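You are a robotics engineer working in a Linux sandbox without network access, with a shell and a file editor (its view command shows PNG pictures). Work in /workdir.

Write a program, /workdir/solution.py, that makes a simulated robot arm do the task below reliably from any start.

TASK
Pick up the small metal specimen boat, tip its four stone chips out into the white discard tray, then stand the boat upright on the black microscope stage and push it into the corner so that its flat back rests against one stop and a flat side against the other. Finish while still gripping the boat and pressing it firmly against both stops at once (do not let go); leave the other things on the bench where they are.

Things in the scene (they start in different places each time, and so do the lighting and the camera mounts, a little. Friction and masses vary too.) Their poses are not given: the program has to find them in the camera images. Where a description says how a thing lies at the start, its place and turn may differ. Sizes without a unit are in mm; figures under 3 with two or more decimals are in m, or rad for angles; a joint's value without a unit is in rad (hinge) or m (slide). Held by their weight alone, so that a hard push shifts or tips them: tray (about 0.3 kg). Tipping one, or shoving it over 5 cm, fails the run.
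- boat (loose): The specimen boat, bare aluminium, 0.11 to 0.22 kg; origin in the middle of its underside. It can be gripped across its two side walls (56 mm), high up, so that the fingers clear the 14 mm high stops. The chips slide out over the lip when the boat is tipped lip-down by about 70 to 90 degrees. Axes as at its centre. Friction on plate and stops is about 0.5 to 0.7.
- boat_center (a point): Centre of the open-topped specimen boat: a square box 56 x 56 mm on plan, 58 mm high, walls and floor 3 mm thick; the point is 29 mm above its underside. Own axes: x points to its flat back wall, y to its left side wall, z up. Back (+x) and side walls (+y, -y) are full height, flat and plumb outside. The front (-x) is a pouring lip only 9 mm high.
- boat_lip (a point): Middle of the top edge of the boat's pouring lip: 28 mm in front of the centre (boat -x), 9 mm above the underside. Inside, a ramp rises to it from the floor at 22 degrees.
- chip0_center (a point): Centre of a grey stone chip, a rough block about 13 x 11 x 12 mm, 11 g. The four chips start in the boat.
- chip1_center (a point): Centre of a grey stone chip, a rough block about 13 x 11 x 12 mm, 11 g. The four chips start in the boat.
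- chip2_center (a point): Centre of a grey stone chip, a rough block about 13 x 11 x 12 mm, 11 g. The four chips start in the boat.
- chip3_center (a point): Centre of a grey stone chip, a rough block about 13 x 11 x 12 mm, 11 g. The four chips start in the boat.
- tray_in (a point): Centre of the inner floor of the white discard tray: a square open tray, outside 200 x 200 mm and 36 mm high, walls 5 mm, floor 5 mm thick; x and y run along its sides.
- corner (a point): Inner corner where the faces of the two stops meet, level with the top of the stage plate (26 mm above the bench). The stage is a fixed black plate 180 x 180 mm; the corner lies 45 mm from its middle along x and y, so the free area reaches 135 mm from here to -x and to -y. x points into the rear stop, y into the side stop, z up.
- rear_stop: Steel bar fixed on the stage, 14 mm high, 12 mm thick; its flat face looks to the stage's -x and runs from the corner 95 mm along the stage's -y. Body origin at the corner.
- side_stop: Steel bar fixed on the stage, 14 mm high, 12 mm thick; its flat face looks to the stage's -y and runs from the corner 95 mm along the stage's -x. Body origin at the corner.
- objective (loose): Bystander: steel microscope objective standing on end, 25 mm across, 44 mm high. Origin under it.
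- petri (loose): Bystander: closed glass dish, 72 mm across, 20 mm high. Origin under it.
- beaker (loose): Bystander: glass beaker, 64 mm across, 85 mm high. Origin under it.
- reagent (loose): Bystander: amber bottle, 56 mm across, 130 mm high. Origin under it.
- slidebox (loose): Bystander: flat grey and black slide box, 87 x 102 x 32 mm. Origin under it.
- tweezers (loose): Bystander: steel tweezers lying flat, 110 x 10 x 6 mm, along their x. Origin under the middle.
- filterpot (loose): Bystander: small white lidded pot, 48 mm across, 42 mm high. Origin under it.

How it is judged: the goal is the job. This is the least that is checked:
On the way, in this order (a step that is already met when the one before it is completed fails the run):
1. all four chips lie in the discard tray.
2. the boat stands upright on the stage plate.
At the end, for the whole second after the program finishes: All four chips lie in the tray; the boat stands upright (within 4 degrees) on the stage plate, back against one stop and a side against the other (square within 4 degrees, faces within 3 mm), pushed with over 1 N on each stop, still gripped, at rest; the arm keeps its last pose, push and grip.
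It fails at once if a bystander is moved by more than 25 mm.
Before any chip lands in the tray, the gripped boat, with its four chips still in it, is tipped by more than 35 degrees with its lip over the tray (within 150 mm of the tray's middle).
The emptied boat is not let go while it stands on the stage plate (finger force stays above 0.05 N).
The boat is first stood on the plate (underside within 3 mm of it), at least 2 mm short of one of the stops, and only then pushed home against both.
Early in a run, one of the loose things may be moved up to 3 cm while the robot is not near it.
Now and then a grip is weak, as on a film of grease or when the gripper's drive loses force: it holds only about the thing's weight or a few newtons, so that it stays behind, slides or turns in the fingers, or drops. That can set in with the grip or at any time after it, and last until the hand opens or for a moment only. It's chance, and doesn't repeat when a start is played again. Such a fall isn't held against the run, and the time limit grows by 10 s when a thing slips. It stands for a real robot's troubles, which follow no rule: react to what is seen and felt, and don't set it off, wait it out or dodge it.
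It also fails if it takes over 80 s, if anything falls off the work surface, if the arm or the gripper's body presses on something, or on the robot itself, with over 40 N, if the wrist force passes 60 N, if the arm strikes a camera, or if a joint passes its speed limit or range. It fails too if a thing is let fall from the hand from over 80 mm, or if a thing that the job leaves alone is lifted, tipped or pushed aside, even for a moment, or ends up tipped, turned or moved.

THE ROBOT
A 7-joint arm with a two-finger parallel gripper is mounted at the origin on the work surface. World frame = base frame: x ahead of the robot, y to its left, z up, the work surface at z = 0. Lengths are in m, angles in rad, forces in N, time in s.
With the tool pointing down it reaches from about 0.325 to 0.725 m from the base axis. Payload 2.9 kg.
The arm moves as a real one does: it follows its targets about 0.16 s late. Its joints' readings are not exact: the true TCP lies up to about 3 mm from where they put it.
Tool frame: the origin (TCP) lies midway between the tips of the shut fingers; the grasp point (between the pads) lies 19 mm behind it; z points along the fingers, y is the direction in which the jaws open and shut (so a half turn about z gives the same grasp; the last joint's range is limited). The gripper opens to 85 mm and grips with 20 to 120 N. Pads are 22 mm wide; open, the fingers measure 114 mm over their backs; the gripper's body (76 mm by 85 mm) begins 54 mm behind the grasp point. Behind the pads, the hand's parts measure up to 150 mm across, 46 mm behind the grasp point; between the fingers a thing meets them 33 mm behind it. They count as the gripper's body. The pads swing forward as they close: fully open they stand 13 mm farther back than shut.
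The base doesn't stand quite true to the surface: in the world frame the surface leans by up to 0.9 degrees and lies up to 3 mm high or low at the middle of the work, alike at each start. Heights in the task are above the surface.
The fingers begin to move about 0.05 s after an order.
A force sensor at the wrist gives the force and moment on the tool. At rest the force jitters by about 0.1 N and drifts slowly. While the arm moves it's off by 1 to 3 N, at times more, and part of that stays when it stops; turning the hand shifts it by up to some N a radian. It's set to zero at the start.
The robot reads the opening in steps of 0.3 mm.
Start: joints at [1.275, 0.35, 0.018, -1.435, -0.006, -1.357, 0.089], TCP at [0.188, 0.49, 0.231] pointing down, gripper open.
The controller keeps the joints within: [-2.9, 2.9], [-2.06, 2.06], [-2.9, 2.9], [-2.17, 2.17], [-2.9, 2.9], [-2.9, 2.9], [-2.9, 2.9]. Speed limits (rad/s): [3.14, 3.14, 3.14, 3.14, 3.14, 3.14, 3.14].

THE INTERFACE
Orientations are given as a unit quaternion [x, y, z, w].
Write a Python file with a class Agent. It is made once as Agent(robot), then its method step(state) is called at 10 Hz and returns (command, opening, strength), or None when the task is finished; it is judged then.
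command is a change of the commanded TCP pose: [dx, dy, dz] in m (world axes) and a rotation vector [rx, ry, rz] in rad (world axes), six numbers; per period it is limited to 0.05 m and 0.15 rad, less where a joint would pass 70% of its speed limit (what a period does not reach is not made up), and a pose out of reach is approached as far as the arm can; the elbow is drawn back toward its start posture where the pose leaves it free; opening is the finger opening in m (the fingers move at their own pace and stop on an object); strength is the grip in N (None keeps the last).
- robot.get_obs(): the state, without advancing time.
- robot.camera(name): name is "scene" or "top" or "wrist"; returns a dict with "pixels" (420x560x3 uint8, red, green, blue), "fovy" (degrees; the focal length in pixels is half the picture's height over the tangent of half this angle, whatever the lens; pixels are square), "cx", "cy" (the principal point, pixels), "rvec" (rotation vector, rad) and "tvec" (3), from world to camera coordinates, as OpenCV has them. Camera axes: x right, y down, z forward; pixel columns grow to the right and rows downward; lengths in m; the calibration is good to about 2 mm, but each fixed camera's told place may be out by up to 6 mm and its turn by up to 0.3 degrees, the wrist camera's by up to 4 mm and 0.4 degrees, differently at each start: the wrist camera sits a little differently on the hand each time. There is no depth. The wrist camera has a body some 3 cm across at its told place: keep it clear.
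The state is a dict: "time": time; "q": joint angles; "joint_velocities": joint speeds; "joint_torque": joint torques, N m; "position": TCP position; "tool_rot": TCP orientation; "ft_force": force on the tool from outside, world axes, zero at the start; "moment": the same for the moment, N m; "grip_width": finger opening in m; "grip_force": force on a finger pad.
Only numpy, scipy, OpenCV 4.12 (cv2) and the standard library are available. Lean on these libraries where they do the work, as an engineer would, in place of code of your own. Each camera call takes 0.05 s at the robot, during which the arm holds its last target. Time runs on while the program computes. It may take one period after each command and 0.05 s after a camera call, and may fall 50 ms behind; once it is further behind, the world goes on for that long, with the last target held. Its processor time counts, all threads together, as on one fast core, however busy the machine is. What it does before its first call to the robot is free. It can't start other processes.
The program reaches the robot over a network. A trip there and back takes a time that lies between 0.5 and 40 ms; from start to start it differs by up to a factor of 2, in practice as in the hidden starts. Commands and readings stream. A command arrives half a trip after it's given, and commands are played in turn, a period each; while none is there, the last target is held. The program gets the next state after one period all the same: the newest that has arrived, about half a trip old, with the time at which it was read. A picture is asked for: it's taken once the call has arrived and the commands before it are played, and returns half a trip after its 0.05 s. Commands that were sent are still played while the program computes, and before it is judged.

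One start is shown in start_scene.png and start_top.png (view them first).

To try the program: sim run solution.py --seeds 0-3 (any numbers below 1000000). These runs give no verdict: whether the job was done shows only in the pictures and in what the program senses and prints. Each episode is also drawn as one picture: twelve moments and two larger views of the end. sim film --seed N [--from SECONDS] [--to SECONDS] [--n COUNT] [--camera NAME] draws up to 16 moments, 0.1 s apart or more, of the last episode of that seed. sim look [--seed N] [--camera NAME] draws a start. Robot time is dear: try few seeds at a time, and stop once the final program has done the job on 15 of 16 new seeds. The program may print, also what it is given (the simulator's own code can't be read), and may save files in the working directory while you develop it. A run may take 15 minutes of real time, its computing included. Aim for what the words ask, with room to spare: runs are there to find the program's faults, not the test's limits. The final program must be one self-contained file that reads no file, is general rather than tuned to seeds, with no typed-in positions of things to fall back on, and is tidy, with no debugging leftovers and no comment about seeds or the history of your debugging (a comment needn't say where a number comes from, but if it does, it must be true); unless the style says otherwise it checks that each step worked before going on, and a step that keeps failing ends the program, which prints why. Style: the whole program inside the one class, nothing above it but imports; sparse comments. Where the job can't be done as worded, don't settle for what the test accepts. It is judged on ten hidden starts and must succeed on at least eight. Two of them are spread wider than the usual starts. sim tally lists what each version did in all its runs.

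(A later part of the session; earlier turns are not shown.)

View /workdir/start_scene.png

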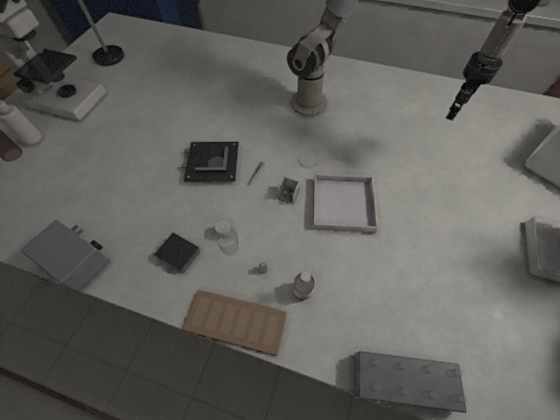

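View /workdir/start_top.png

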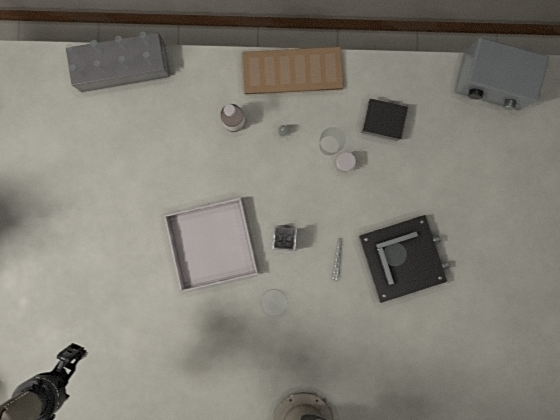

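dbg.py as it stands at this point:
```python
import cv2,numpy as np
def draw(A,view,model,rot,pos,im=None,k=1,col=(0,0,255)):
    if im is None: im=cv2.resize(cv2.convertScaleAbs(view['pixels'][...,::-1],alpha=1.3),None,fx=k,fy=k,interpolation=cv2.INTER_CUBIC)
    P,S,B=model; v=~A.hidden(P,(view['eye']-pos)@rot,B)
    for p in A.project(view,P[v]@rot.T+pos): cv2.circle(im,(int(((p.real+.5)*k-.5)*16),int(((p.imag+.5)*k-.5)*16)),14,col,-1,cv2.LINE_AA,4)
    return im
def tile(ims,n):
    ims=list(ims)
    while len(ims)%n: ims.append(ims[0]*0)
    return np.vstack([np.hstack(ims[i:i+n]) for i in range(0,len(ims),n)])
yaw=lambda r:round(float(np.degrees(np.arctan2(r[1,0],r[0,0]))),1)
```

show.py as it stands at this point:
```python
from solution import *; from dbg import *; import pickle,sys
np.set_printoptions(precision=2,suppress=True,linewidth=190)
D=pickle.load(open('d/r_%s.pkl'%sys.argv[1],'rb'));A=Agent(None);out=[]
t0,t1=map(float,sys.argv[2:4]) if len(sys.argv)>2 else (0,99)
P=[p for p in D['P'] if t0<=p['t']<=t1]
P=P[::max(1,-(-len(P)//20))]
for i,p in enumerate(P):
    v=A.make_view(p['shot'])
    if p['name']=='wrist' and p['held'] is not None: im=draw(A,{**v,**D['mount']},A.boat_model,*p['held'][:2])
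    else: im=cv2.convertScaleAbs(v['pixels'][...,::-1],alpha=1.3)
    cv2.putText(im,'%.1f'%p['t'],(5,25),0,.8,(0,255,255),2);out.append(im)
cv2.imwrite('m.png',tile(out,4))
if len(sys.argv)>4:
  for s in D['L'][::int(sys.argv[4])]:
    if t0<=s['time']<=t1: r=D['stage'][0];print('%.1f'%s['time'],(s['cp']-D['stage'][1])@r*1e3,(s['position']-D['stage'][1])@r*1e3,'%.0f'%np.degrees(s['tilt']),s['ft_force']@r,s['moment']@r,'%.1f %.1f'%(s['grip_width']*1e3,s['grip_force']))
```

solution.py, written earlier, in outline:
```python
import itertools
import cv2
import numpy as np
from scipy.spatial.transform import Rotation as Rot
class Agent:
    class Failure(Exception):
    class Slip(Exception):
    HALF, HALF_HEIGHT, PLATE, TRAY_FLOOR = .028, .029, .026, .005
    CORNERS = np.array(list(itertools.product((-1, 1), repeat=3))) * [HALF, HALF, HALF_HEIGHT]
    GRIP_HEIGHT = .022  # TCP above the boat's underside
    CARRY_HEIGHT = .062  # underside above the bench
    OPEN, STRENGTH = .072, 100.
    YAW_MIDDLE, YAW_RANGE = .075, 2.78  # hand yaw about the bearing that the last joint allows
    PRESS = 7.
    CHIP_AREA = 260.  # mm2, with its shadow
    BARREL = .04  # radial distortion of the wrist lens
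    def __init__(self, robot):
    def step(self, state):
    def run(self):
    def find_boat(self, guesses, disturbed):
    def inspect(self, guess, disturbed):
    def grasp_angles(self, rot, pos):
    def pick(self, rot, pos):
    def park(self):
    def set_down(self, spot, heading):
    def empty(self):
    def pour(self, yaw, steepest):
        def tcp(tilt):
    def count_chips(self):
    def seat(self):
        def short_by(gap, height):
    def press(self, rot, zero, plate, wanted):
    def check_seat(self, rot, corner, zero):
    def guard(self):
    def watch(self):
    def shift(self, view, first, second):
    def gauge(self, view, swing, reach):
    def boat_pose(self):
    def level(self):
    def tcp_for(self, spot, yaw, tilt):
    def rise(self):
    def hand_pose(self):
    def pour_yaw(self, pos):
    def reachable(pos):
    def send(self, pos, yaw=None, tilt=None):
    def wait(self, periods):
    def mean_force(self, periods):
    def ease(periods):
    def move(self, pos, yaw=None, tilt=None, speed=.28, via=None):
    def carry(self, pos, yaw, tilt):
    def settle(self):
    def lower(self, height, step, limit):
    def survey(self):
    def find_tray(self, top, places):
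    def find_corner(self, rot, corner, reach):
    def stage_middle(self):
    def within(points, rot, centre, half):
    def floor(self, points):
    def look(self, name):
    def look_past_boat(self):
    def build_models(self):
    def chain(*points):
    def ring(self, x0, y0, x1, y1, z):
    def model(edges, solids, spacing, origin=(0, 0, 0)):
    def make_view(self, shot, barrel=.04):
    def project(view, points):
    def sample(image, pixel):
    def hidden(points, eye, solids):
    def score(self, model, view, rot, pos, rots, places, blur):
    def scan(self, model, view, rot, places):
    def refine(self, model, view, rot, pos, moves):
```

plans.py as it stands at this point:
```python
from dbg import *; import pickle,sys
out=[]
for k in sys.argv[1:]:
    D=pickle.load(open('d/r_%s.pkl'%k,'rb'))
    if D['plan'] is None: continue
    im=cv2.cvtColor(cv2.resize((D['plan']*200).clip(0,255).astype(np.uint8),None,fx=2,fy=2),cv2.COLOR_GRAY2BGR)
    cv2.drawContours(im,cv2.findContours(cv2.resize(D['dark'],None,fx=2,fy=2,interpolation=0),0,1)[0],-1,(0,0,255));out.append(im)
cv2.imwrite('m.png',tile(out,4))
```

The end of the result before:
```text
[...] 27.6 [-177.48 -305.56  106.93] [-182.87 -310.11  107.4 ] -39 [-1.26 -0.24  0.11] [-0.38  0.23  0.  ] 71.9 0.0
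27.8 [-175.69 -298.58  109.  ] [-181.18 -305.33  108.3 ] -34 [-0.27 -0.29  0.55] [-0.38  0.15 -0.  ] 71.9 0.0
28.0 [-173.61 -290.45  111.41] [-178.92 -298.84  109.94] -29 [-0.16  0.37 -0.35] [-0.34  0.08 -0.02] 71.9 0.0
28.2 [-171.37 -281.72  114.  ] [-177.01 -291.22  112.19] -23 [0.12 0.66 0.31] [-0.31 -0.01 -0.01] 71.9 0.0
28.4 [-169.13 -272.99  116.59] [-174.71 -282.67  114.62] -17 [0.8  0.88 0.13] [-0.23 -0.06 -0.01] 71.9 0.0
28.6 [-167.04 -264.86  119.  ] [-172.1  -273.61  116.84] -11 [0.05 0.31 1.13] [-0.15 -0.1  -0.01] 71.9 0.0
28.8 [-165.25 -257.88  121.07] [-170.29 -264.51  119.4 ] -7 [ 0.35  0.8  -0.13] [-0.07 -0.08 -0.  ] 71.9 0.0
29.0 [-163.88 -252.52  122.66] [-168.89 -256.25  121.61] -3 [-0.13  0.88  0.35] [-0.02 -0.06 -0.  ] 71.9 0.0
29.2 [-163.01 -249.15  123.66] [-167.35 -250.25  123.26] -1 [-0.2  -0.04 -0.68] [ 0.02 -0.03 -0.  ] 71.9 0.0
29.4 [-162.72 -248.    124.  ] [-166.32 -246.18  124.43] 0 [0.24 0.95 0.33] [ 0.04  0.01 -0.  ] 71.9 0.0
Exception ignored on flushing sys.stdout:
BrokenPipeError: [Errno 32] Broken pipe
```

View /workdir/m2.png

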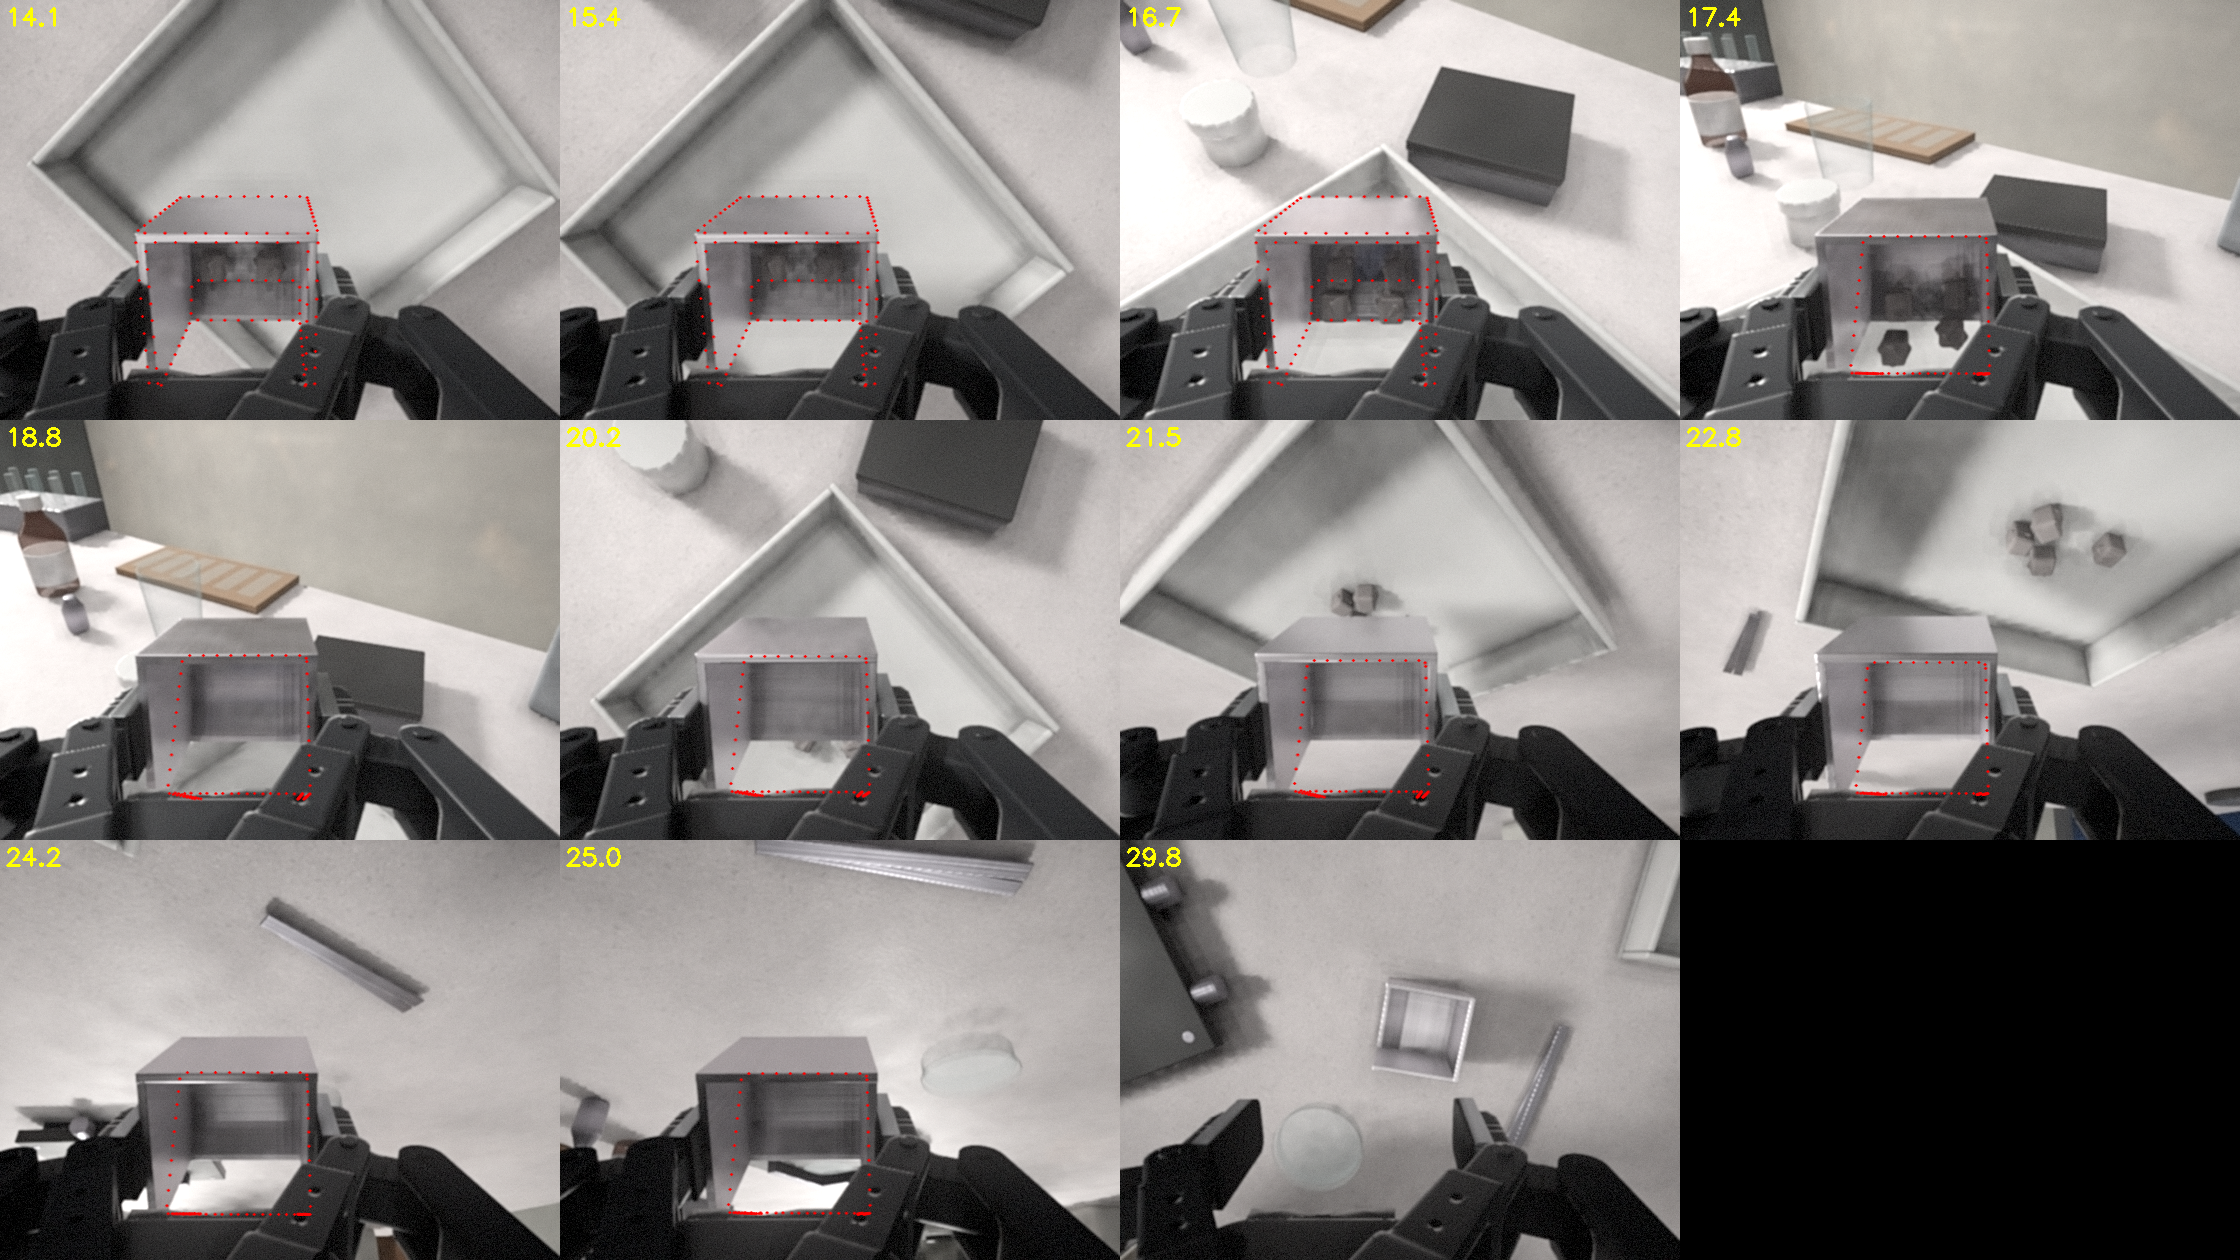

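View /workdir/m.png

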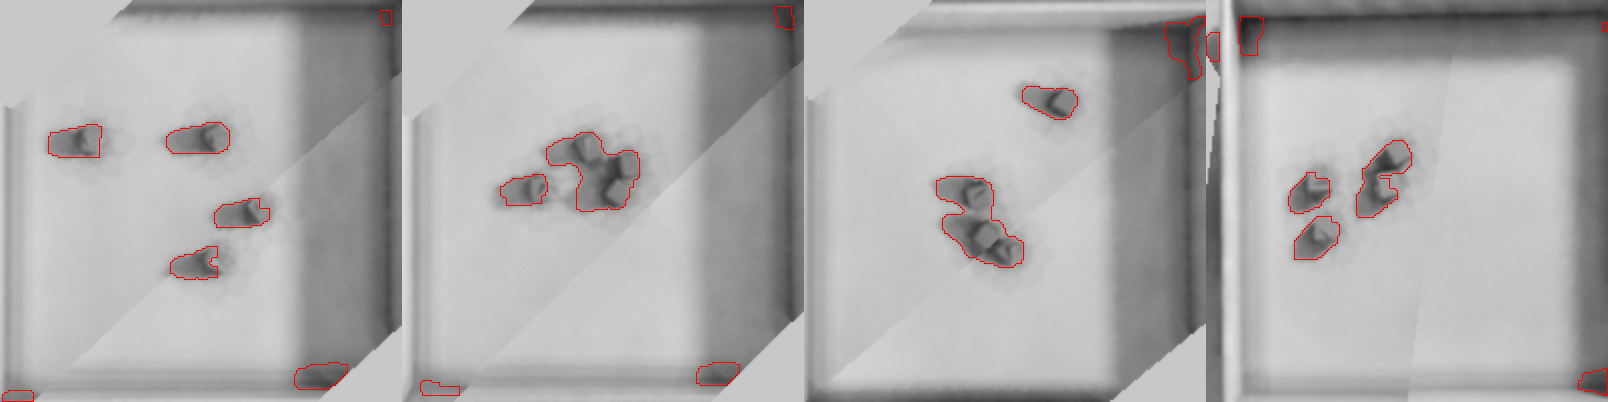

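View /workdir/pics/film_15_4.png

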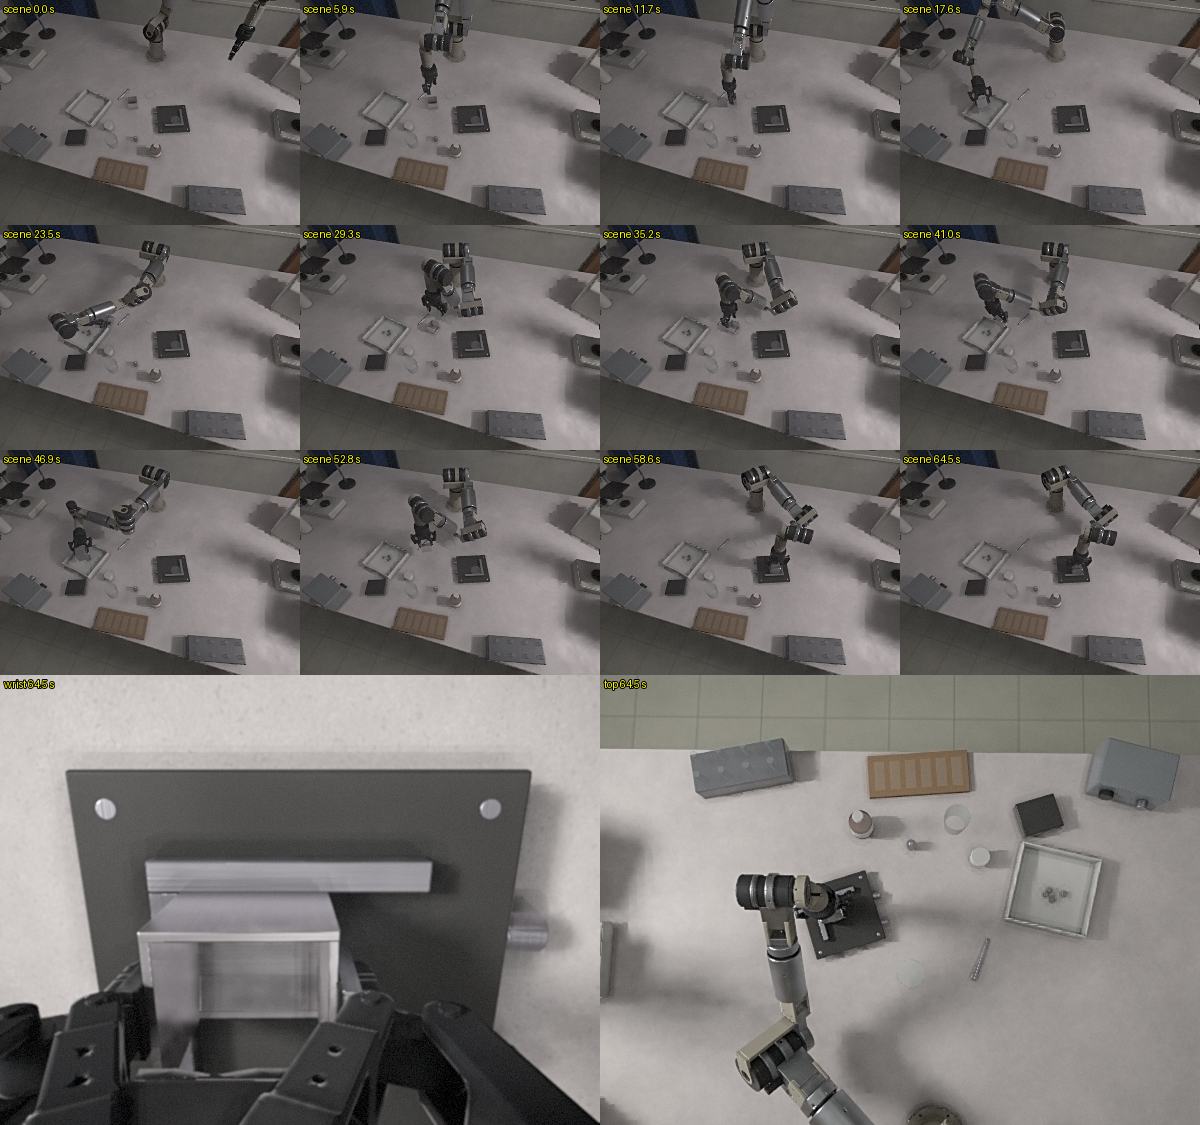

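```bash
cd /workdir; cat > t9.py <<'E'
from solution import *; from dbg import *; import pickle,sys
np.set_printoptions(precision=1,suppress=True,linewidth=190)
A=Agent(None);out=[]
for k,t0,t1 in (('521_249',10,27),('491_182',10,27),('566_294',11,25),('566_294',38,55),('630_320',11,25),('504_266',11,25)):
    D=pickle.load(open('d/r_%s.pkl'%k,'rb'))
    P=[p for p in D['P'] if p['held'] is not None and t0<p['t']<t1]
    V=[{**A.make_view(p['shot']),**D['mount']} for p in P]
    v=dict(V[0]);F=np.mean([x['field'][0] for x in V],0);v['field']={0:F}
    v['pixels']=np.repeat((np.linalg.norm(F,axis=2)*230).astype(np.uint8)[...,None],3,2)
    fs=[A.refine(A.boat_model,v,np.eye(3),np.array([0,y,z])/1e3,np.diag([.001,.001,.001,.005,.015,.005])) for y in(-3,-1,1,3) for z in(1,4,7)]
    fs.sort(key=lambda f:-f[0]);f=fs[0]
    print(k,round(f[0],2),Rot.from_matrix(f[1]).as_rotvec(degrees=True),f[2]*1e3,[(round(g[0],2),g[2]*1e3) for g in fs if abs(g[2][2]-f[2][2])>.003][:1])
    out.append(draw(A,v,A.boat_model,f[1],f[2],k=3)[540:1260,360:1030])
cv2.imwrite('m.png',tile(out,3))
E
OMP_NUM_THREADS=1 python3 t9.py
```

View /workdir/m.png

```text
521_249 0.49 [ 0.3  0.  -0.5] [0.5 2.8 6.4] [(np.float64(0.44), array([-0.8,  4. ,  3.2]))]
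491_182 0.49 [-0.2 -0.5 -0.3] [ 0.6 -0.7  6.4] [(np.float64(0.45), array([-1.1,  1.4,  1.1]))]
566_294 0.45 [0.4 2.3 0.3] [-0.9 -0.   1.2] [(np.float64(0.34), array([ 0.6, -1.3,  4.8]))]
566_294 0.47 [ 0.9 -0.2  0. ] [0.2 0.2 5.4] [(np.float64(0.42), array([-1.4,  2.1, -0.4]))]
630_320 0.45 [ 0.5 -0.1  0.4] [ 1.2 -0.9  6.8] [(np.float64(0.4), array([-0.3,  0.5,  2.9]))]
504_266 0.54 [0.  2.1 0.1] [ 0.1 -1.1  3.3] [(np.float64(0.46), array([-1.3,  0.4, -0.1]))]
```

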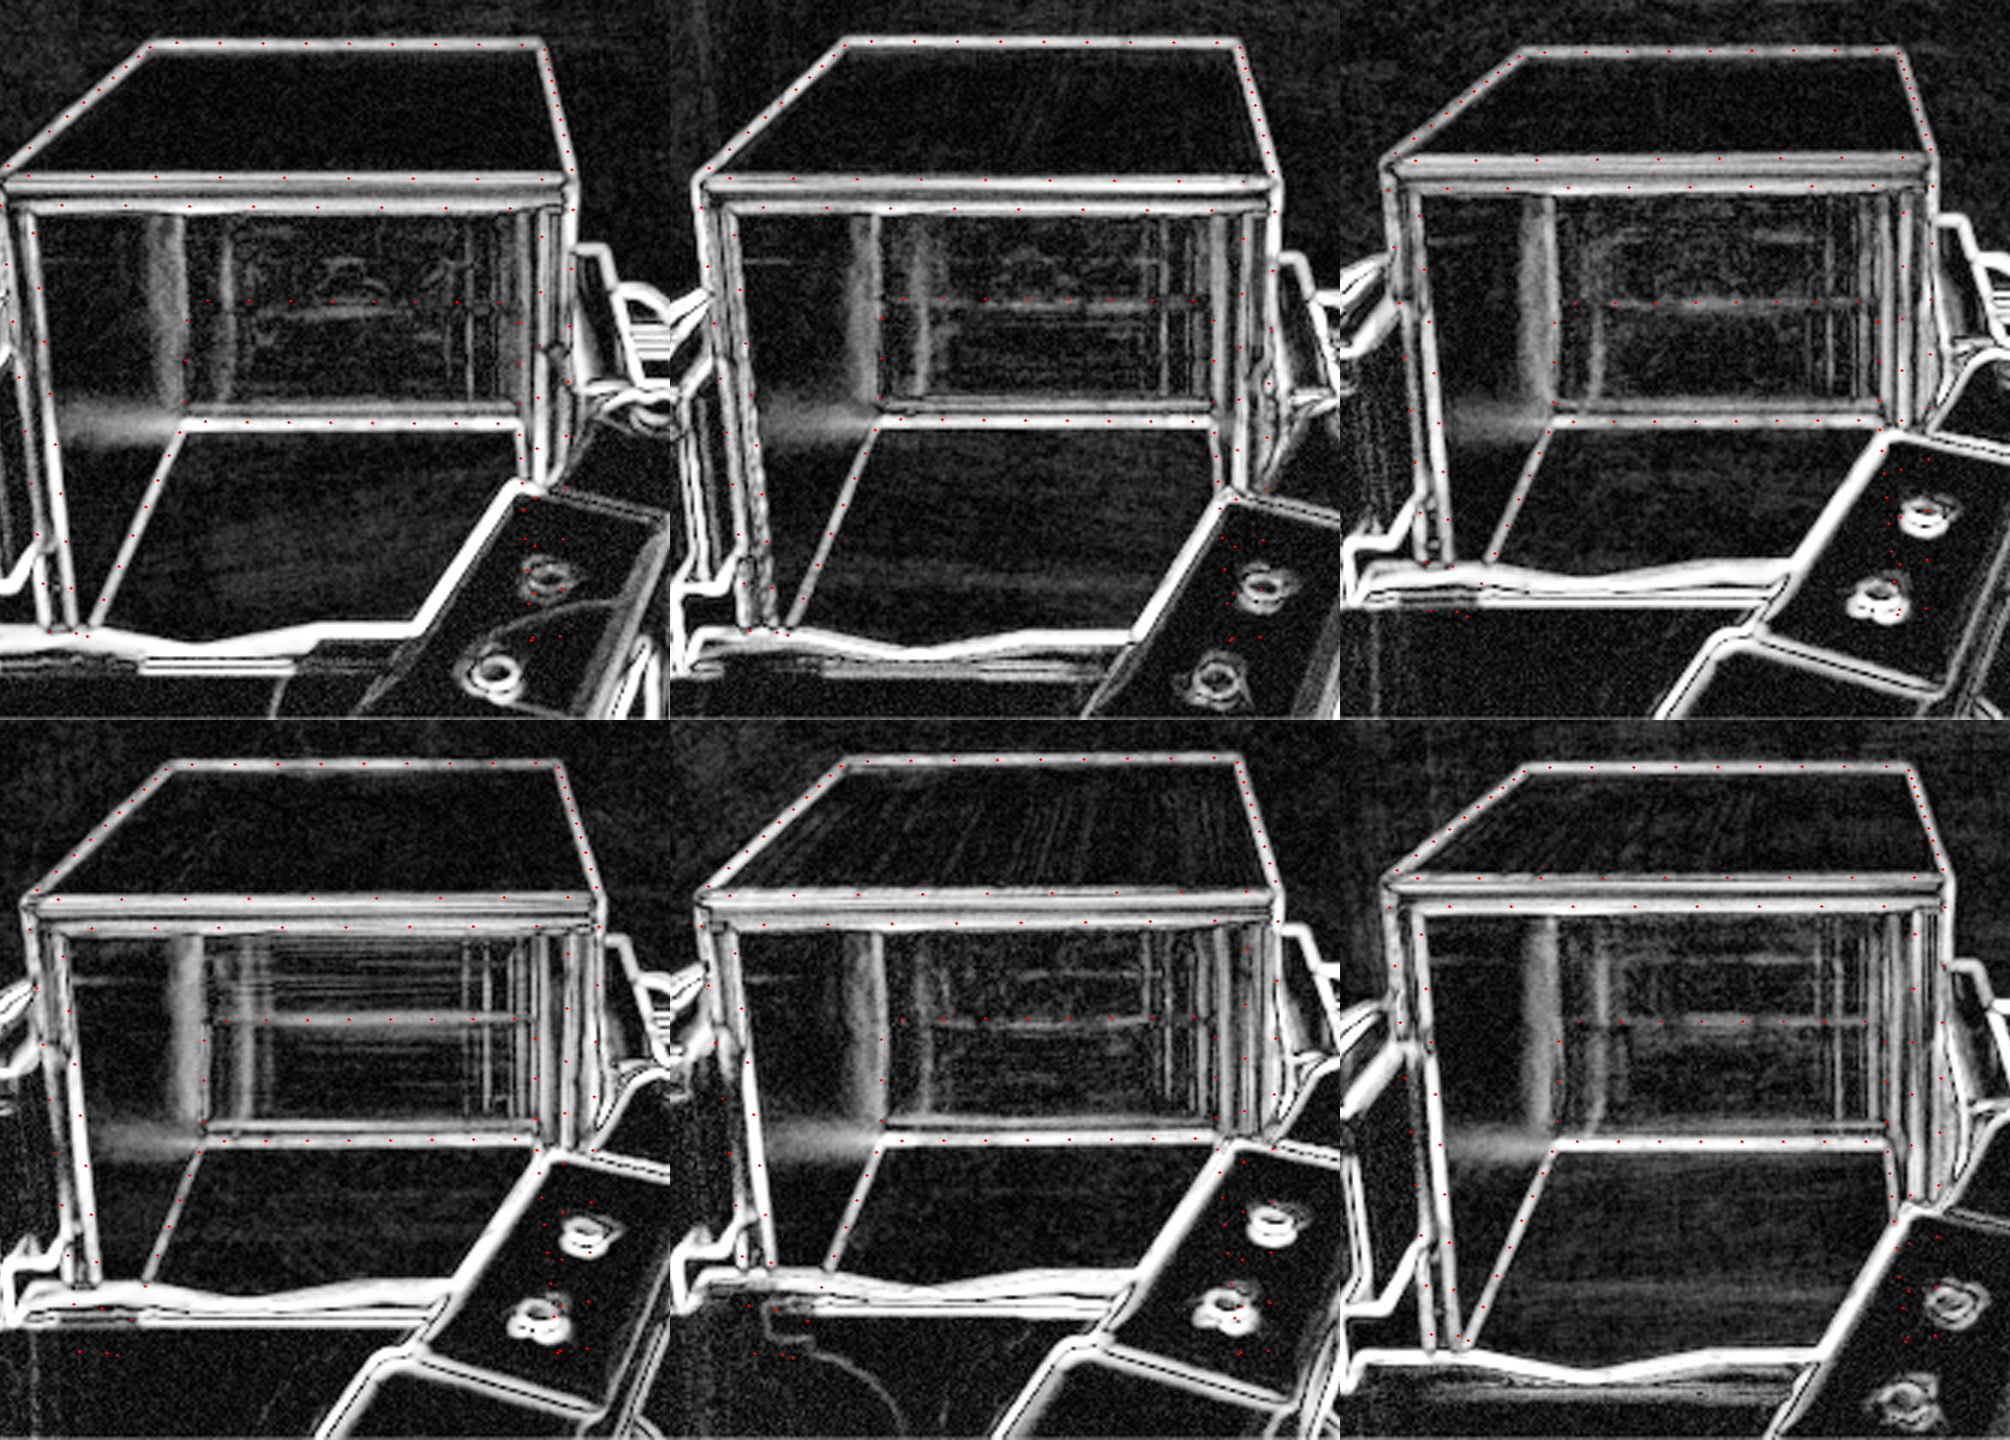

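```bash
cd /workdir; cat > dips.py <<'E'
import pickle,numpy as np,sys
np.set_printoptions(precision=1,suppress=True,linewidth=190)
for k in sys.argv[1:]:
    L=pickle.load(open('d/r_%s.pkl'%k,'rb'))['L']
    Q=np.array([s['q'] for s in L])
    print(k,[(round(s['time'],1),round(s['grip_width']*1e3,1),round(s['grip_force'])) for i,s in enumerate(L) if i>5 and all(x['op']==0 for x in L[i-5:i+1]) and s['grip_force']<90][:8],'q',Q.min(0),Q.max(0))
E
python3 dips.py 521_249 491_182 494_292 566_294 630_320 504_266; python3 show.py 566_294 56 64 2;  python3 show.py 630_320 30 36 2
```

```text
521_249 [] q [-0.5  0.3 -0.3 -1.6 -0.3 -1.4 -2.3] [ 1.3  1.2  0.9 -1.   1.  -0.8  1.6]
491_182 [] q [-0.4  0.2 -0.4 -1.8 -0.2 -1.5 -2.4] [ 1.3  1.   0.5 -1.2  0.9 -0.9  0.7]
494_292 [] q [-1.3  0.2 -0.4 -1.8 -0.2 -1.4 -2.5] [ 1.3  1.1  0.7 -1.1  1.2 -0.9  0.7]
566_294 [(11.7, 55.5, 57), (11.8, 54.6, 80)] q [-1.3  0.2 -0.4 -1.8 -1.7 -2.8 -2.3] [ 1.3  1.8  1.6  1.6  1.1 -0.8  1. ]
630_320 [] q [-1.6  0.3 -0.2 -1.7 -0.2 -1.4 -2.4] [ 1.3  1.1  0.9 -1.1  1.2 -0.7  1.1]
504_266 [(11.7, 55.2, 55)] q [-0.5  0.3 -0.3 -1.6 -0.2 -1.4 -2.3] [ 1.3  1.2  0.9 -0.9  1.1 -0.8  0.1]
56.0 [-32.24 -36.61  23.69] [-32.38 -36.57  23.54] -0 [ 0.13  0.39 -1.26] [0.01 0.01 0.  ] 54.9 106.0
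56.2 [-32.24 -36.61  22.99] [-32.33 -36.26  22.9 ] -0 [ 0.26  0.11 -1.58] [ 0.01 -0.01  0.  ] 54.9 106.0
56.5 [-32.24 -36.61  21.59] [-32.33 -36.    22.07] -0 [ 0.21  0.23 -1.54] [ 0.   -0.01  0.01] 54.9 106.0
56.7 [-32.24 -36.61  20.19] [-32.52 -35.84  20.58] -0 [ 0.01 -0.1  -1.82] [ 0.01 -0.    0.01] 54.9 106.0
56.9 [-32.24 -36.61  18.79] [-32.59 -35.73  19.5 ] -0 [ 0.04 -0.01 -1.55] [ 0.01 -0.   -0.  ] 54.9 106.0
57.1 [-32.24 -36.61  17.39] [-32.35 -36.22  18.5 ] -0 [-0.05  0.44 -1.3 ] [0.02 0.   0.01] 54.9 106.0
57.4 [-32.24 -36.61  15.99] [-32.29 -36.58  17.38] -0 [-0.08  0.18 -1.61] [ 0.01 -0.01 -0.01] 54.9 106.0
57.5 [-32.24 -36.61  16.17] [-32.33 -36.74  16.57] -0 [-0.32  1.08  2.35] [ 0.06 -0.01  0.01] 54.9 106.5
57.8 [-32.24 -36.61  16.17] [-32.4  -36.78  16.54] -0 [-0.22  1.16  4.8 ] [ 0.03 -0.02  0.  ] 54.9 107.0
58.0 [-32.15 -36.52  16.17] [-32.35 -36.73  16.51] -0 [-0.44  0.77  5.  ] [-0.07  0.02 -0.01] 54.9 107.0
58.2 [-31.47 -35.84  16.17] [-32.23 -36.63  16.51] -0 [-0.54  0.26  5.36] [-0.16 -0.01 -0.01] 54.9 107.0
58.5 [-30.25 -34.61  16.17] [-32.16 -36.57  16.53] -0 [-1.14 -0.7   4.57] [-0.36  0.11 -0.05] 54.9 106.9
58.7 [-28.71 -33.07  16.17] [-31.94 -36.36  16.44] -0 [-1.34  0.2   7.2 ] [-0.27  0.14 -0.03] 54.9 107.2
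58.9 [-27.18 -31.54  16.17] [-31.67 -36.18  16.35] -0 [-3.01  0.86 11.68] [-0.24  0.44 -0.08] 54.9 107.7
59.1 [-25.96 -30.31  16.17] [-30.49 -35.73  16.16] -0 [-3.86 -0.13 15.85] [-0.57  0.53 -0.12] 54.9 108.2
59.4 [-25.27 -29.63  16.17] [-29.44 -35.21  16.08] -0 [-4.38 -0.91 18.78] [-0.81  0.55 -0.13] 54.9 108.6
59.5 [-25.17 -29.24  16.47] [-28.62 -34.72  16.02] -0 [-4.23 -1.56 20.02] [-0.93  0.52 -0.14] 54.9 108.7
59.8 [-25.06 -28.72  17.07] [-28.13 -34.37  15.99] -0 [-3.62 -2.16 19.16] [-1.05  0.4  -0.14] 54.9 108.7
60.0 [-24.8  -28.33  17.67] [-27.83 -34.04  15.98] -0 [-2.87 -2.71 17.66] [-1.13  0.26 -0.14] 54.9 108.6
60.2 [-24.44 -27.97  18.27] [-27.46 -33.63  15.99] -0 [-2.55 -2.67 16.92] [-1.12  0.19 -0.12] 54.9 108.6
60.5 [-24.06 -27.56  18.87] [-26.86 -32.9   15.99] -0 [-2.43 -2.29 15.3 ] [-1.01  0.19 -0.12] 54.9 108.5
60.7 [-23.63 -27.1   19.47] [-26.29 -32.24  16.03] -0 [-2.07 -2.11 13.2 ] [-0.92  0.14 -0.09] 54.9 108.2
60.9 [-23.12 -26.61  20.07] [-25.67 -31.45  16.05] -0 [-1.7  -2.15 11.39] [-0.82  0.13 -0.1 ] 54.9 107.9
61.1 [-22.59 -26.05  20.67] [-24.95 -30.59  16.08] -0 [-1.7  -1.76  9.66] [-0.71  0.12 -0.07] 54.9 107.6
61.4 [-22.   -25.43  21.2 ] [-24.27 -29.78  16.13] -0 [-1.5  -1.35  7.8 ] [-0.59  0.1  -0.06] 54.9 107.3
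61.5 [-21.39 -24.84  21.62] [-23.62 -28.9   16.16] -0 [-1.18 -1.83  6.37] [-0.55  0.04 -0.06] 54.9 107.0
61.8 [-20.84 -24.38  21.95] [-23.54 -28.38  16.22] -0 [-1.5  -2.18  5.45] [-0.61  0.18 -0.  ] 54.9 106.8
62.0 [-20.41 -24.07  22.17] [-23.37 -28.05  16.3 ] -0 [-2.47 -3.38  3.52] [-0.95  0.3   0.03] 54.9 106.7
62.2 [-20.48 -24.2   22.02] [-23.24 -28.06  16.52] -0 [-5.5  -5.13 -0.1 ] [-1.23  1.01  0.01] 54.9 106.3
62.5 [-20.5  -24.11  21.89] [-23.23 -28.07  16.56] -0 [-5.77 -5.53 -0.6 ] [-1.4   1.06  0.02] 54.9 106.3
62.7 [-20.24 -23.83  21.64] [-23.21 -28.04  16.6 ] -0 [-5.92 -6.12 -1.75] [-1.48  1.14  0.03] 54.9 106.3
62.9 [-20.11 -23.65  21.35] [-23.21 -28.03  16.63] -0 [-6.73 -6.62 -2.29] [-1.57  1.29  0.02] 54.9 106.3
30.2 [-31.87 -34.64  16.19] [-32.3  -35.35  16.6 ] 0 [0.28 0.14 3.33] [-0.06  0.02  0.01] 54.6 111.9
30.4 [-30.64 -33.43  16.19] [-32.25 -35.29  16.51] 0 [0.22 0.07 9.01] [-0.23  0.15 -0.02] 54.6 112.7
30.6 [-29.12 -31.92  16.19] [-32.18 -35.29  16.38] 0 [-1.56 -0.65 11.16] [-0.45  0.5  -0.06] 54.6 113.0
30.9 [-27.59 -30.41  16.19] [-30.93 -34.84  16.31] 0 [-2.94 -0.98 11.25] [-0.53  0.68 -0.08] 54.6 113.1
31.1 [-26.37 -29.2   16.19] [-29.55 -34.4   16.31] 0 [-2.7  -0.93 10.59] [-0.54  0.69 -0.09] 54.6 113.1
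31.3 [-25.69 -28.53  16.19] [-28.18 -33.87  16.27] 0 [-2.73 -1.24 10.44] [-0.54  0.68 -0.05] 54.6 113.1
31.5 [-25.4  -28.08  16.49] [-27.19 -33.45  16.25] 0 [-2.73 -1.25 10.26] [-0.56  0.66 -0.07] 54.6 113.1
31.7 [-24.95 -27.41  17.09] [-26.91 -33.32  16.25] 0 [-2.39 -1.48  8.95] [-0.54  0.6  -0.05] 54.6 113.2
31.9 [-24.35 -26.76  17.55] [-26.52 -33.03  16.26] 0 [-1.45 -1.66  6.78] [-0.52  0.42 -0.03] 54.6 112.9
32.2 [-23.6  -26.09  17.85] [-25.96 -32.29  16.28] 0 [-0.9  -1.4   4.95] [-0.43  0.28 -0.01] 54.6 112.6
32.4 [-22.68 -25.38  17.95] [-25.28 -27.94  16.47] 0 [-0.32 -1.26  1.81] [-0.29  0.11  0.01] 54.6 111.9
32.6 [-21.99 -24.83  17.8 ] [-24.51 -26.88  16.54] 0 [-1.39 -2.4  -0.68] [-0.45  0.28 -0.  ] 54.6 111.6
32.9 [-21.92 -24.46  17.55] [-24.4  -26.77  16.64] 0 [-5.52 -3.22 -1.48] [-0.62  1.11  0.01] 54.6 111.5
33.1 [-22.2  -24.12  17.36] [-24.39 -26.76  16.67] 0 [-6.26 -3.14 -0.5 ] [-0.59  1.24  0.01] 54.6 111.5
33.3 [-22.38 -23.78  17.14] [-24.4  -26.78  16.63] 0 [-5.39 -3.14 -1.33] [-0.6   1.12  0.02] 54.6 111.5
33.5 [-22.42 -23.46  16.86] [-24.4  -26.76  16.67] 0 [-4.85 -3.19 -2.08] [-0.62  1.02 -0.01] 54.6 111.5
33.7 [-22.42 -23.13  16.55] [-24.4  -26.75  16.7 ] 0 [-4.66 -3.17 -2.33] [-0.62  0.96  0.  ] 54.6 111.5
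33.9 [-22.48 -22.93  16.41] [-24.41 -26.72  16.68] 0 [-5.17 -3.98  0.34] [-0.75  1.05  0.01] 54.6 111.5
34.2 [-22.53 -22.78  16.33] [-24.45 -26.69  16.57] 0 [-4.88 -4.12  0.6 ] [-0.84  1.   -0.  ] 54.6 111.5
34.4 [-22.   -22.13  16.24] [-24.41 -26.74  16.55] 0 [-4.84 -4.41  0.59] [-0.89  0.97 -0.  ] 54.6 111.5
34.6 [-21.82 -21.54  16.34] [-24.41 -26.71  16.4 ] 0 [-8.18 -5.01  3.57] [-1.11  1.57 -0.02] 54.6 111.6
34.9 [-22.17 -21.1   16.52] [-24.38 -26.66  16.37] 0 [-9.42 -5.52  3.77] [-1.16  1.78 -0.02] 54.6 111.7
35.1 [-22.52 -20.69  16.65] [-24.39 -26.65  16.35] 0 [-9.32 -5.65  2.95] [-1.19  1.8  -0.02] 54.6 111.7
35.3 [-22.86 -20.36  16.7 ] [-24.37 -26.58  16.34] 0 [-9.29 -6.04  1.96] [-1.23  1.82 -0.04] 54.6 111.7
35.5 [-23.21 -20.07  16.69] [-24.36 -26.58  16.36] 0 [-9.28 -6.29  1.33] [-1.22  1.86 -0.02] 54.6 111.8
35.7 [-23.59 -19.86  16.65] [-24.34 -26.56  16.36] 0 [-9.45 -6.61  1.19] [-1.23  1.89 -0.04] 54.6 111.7
```

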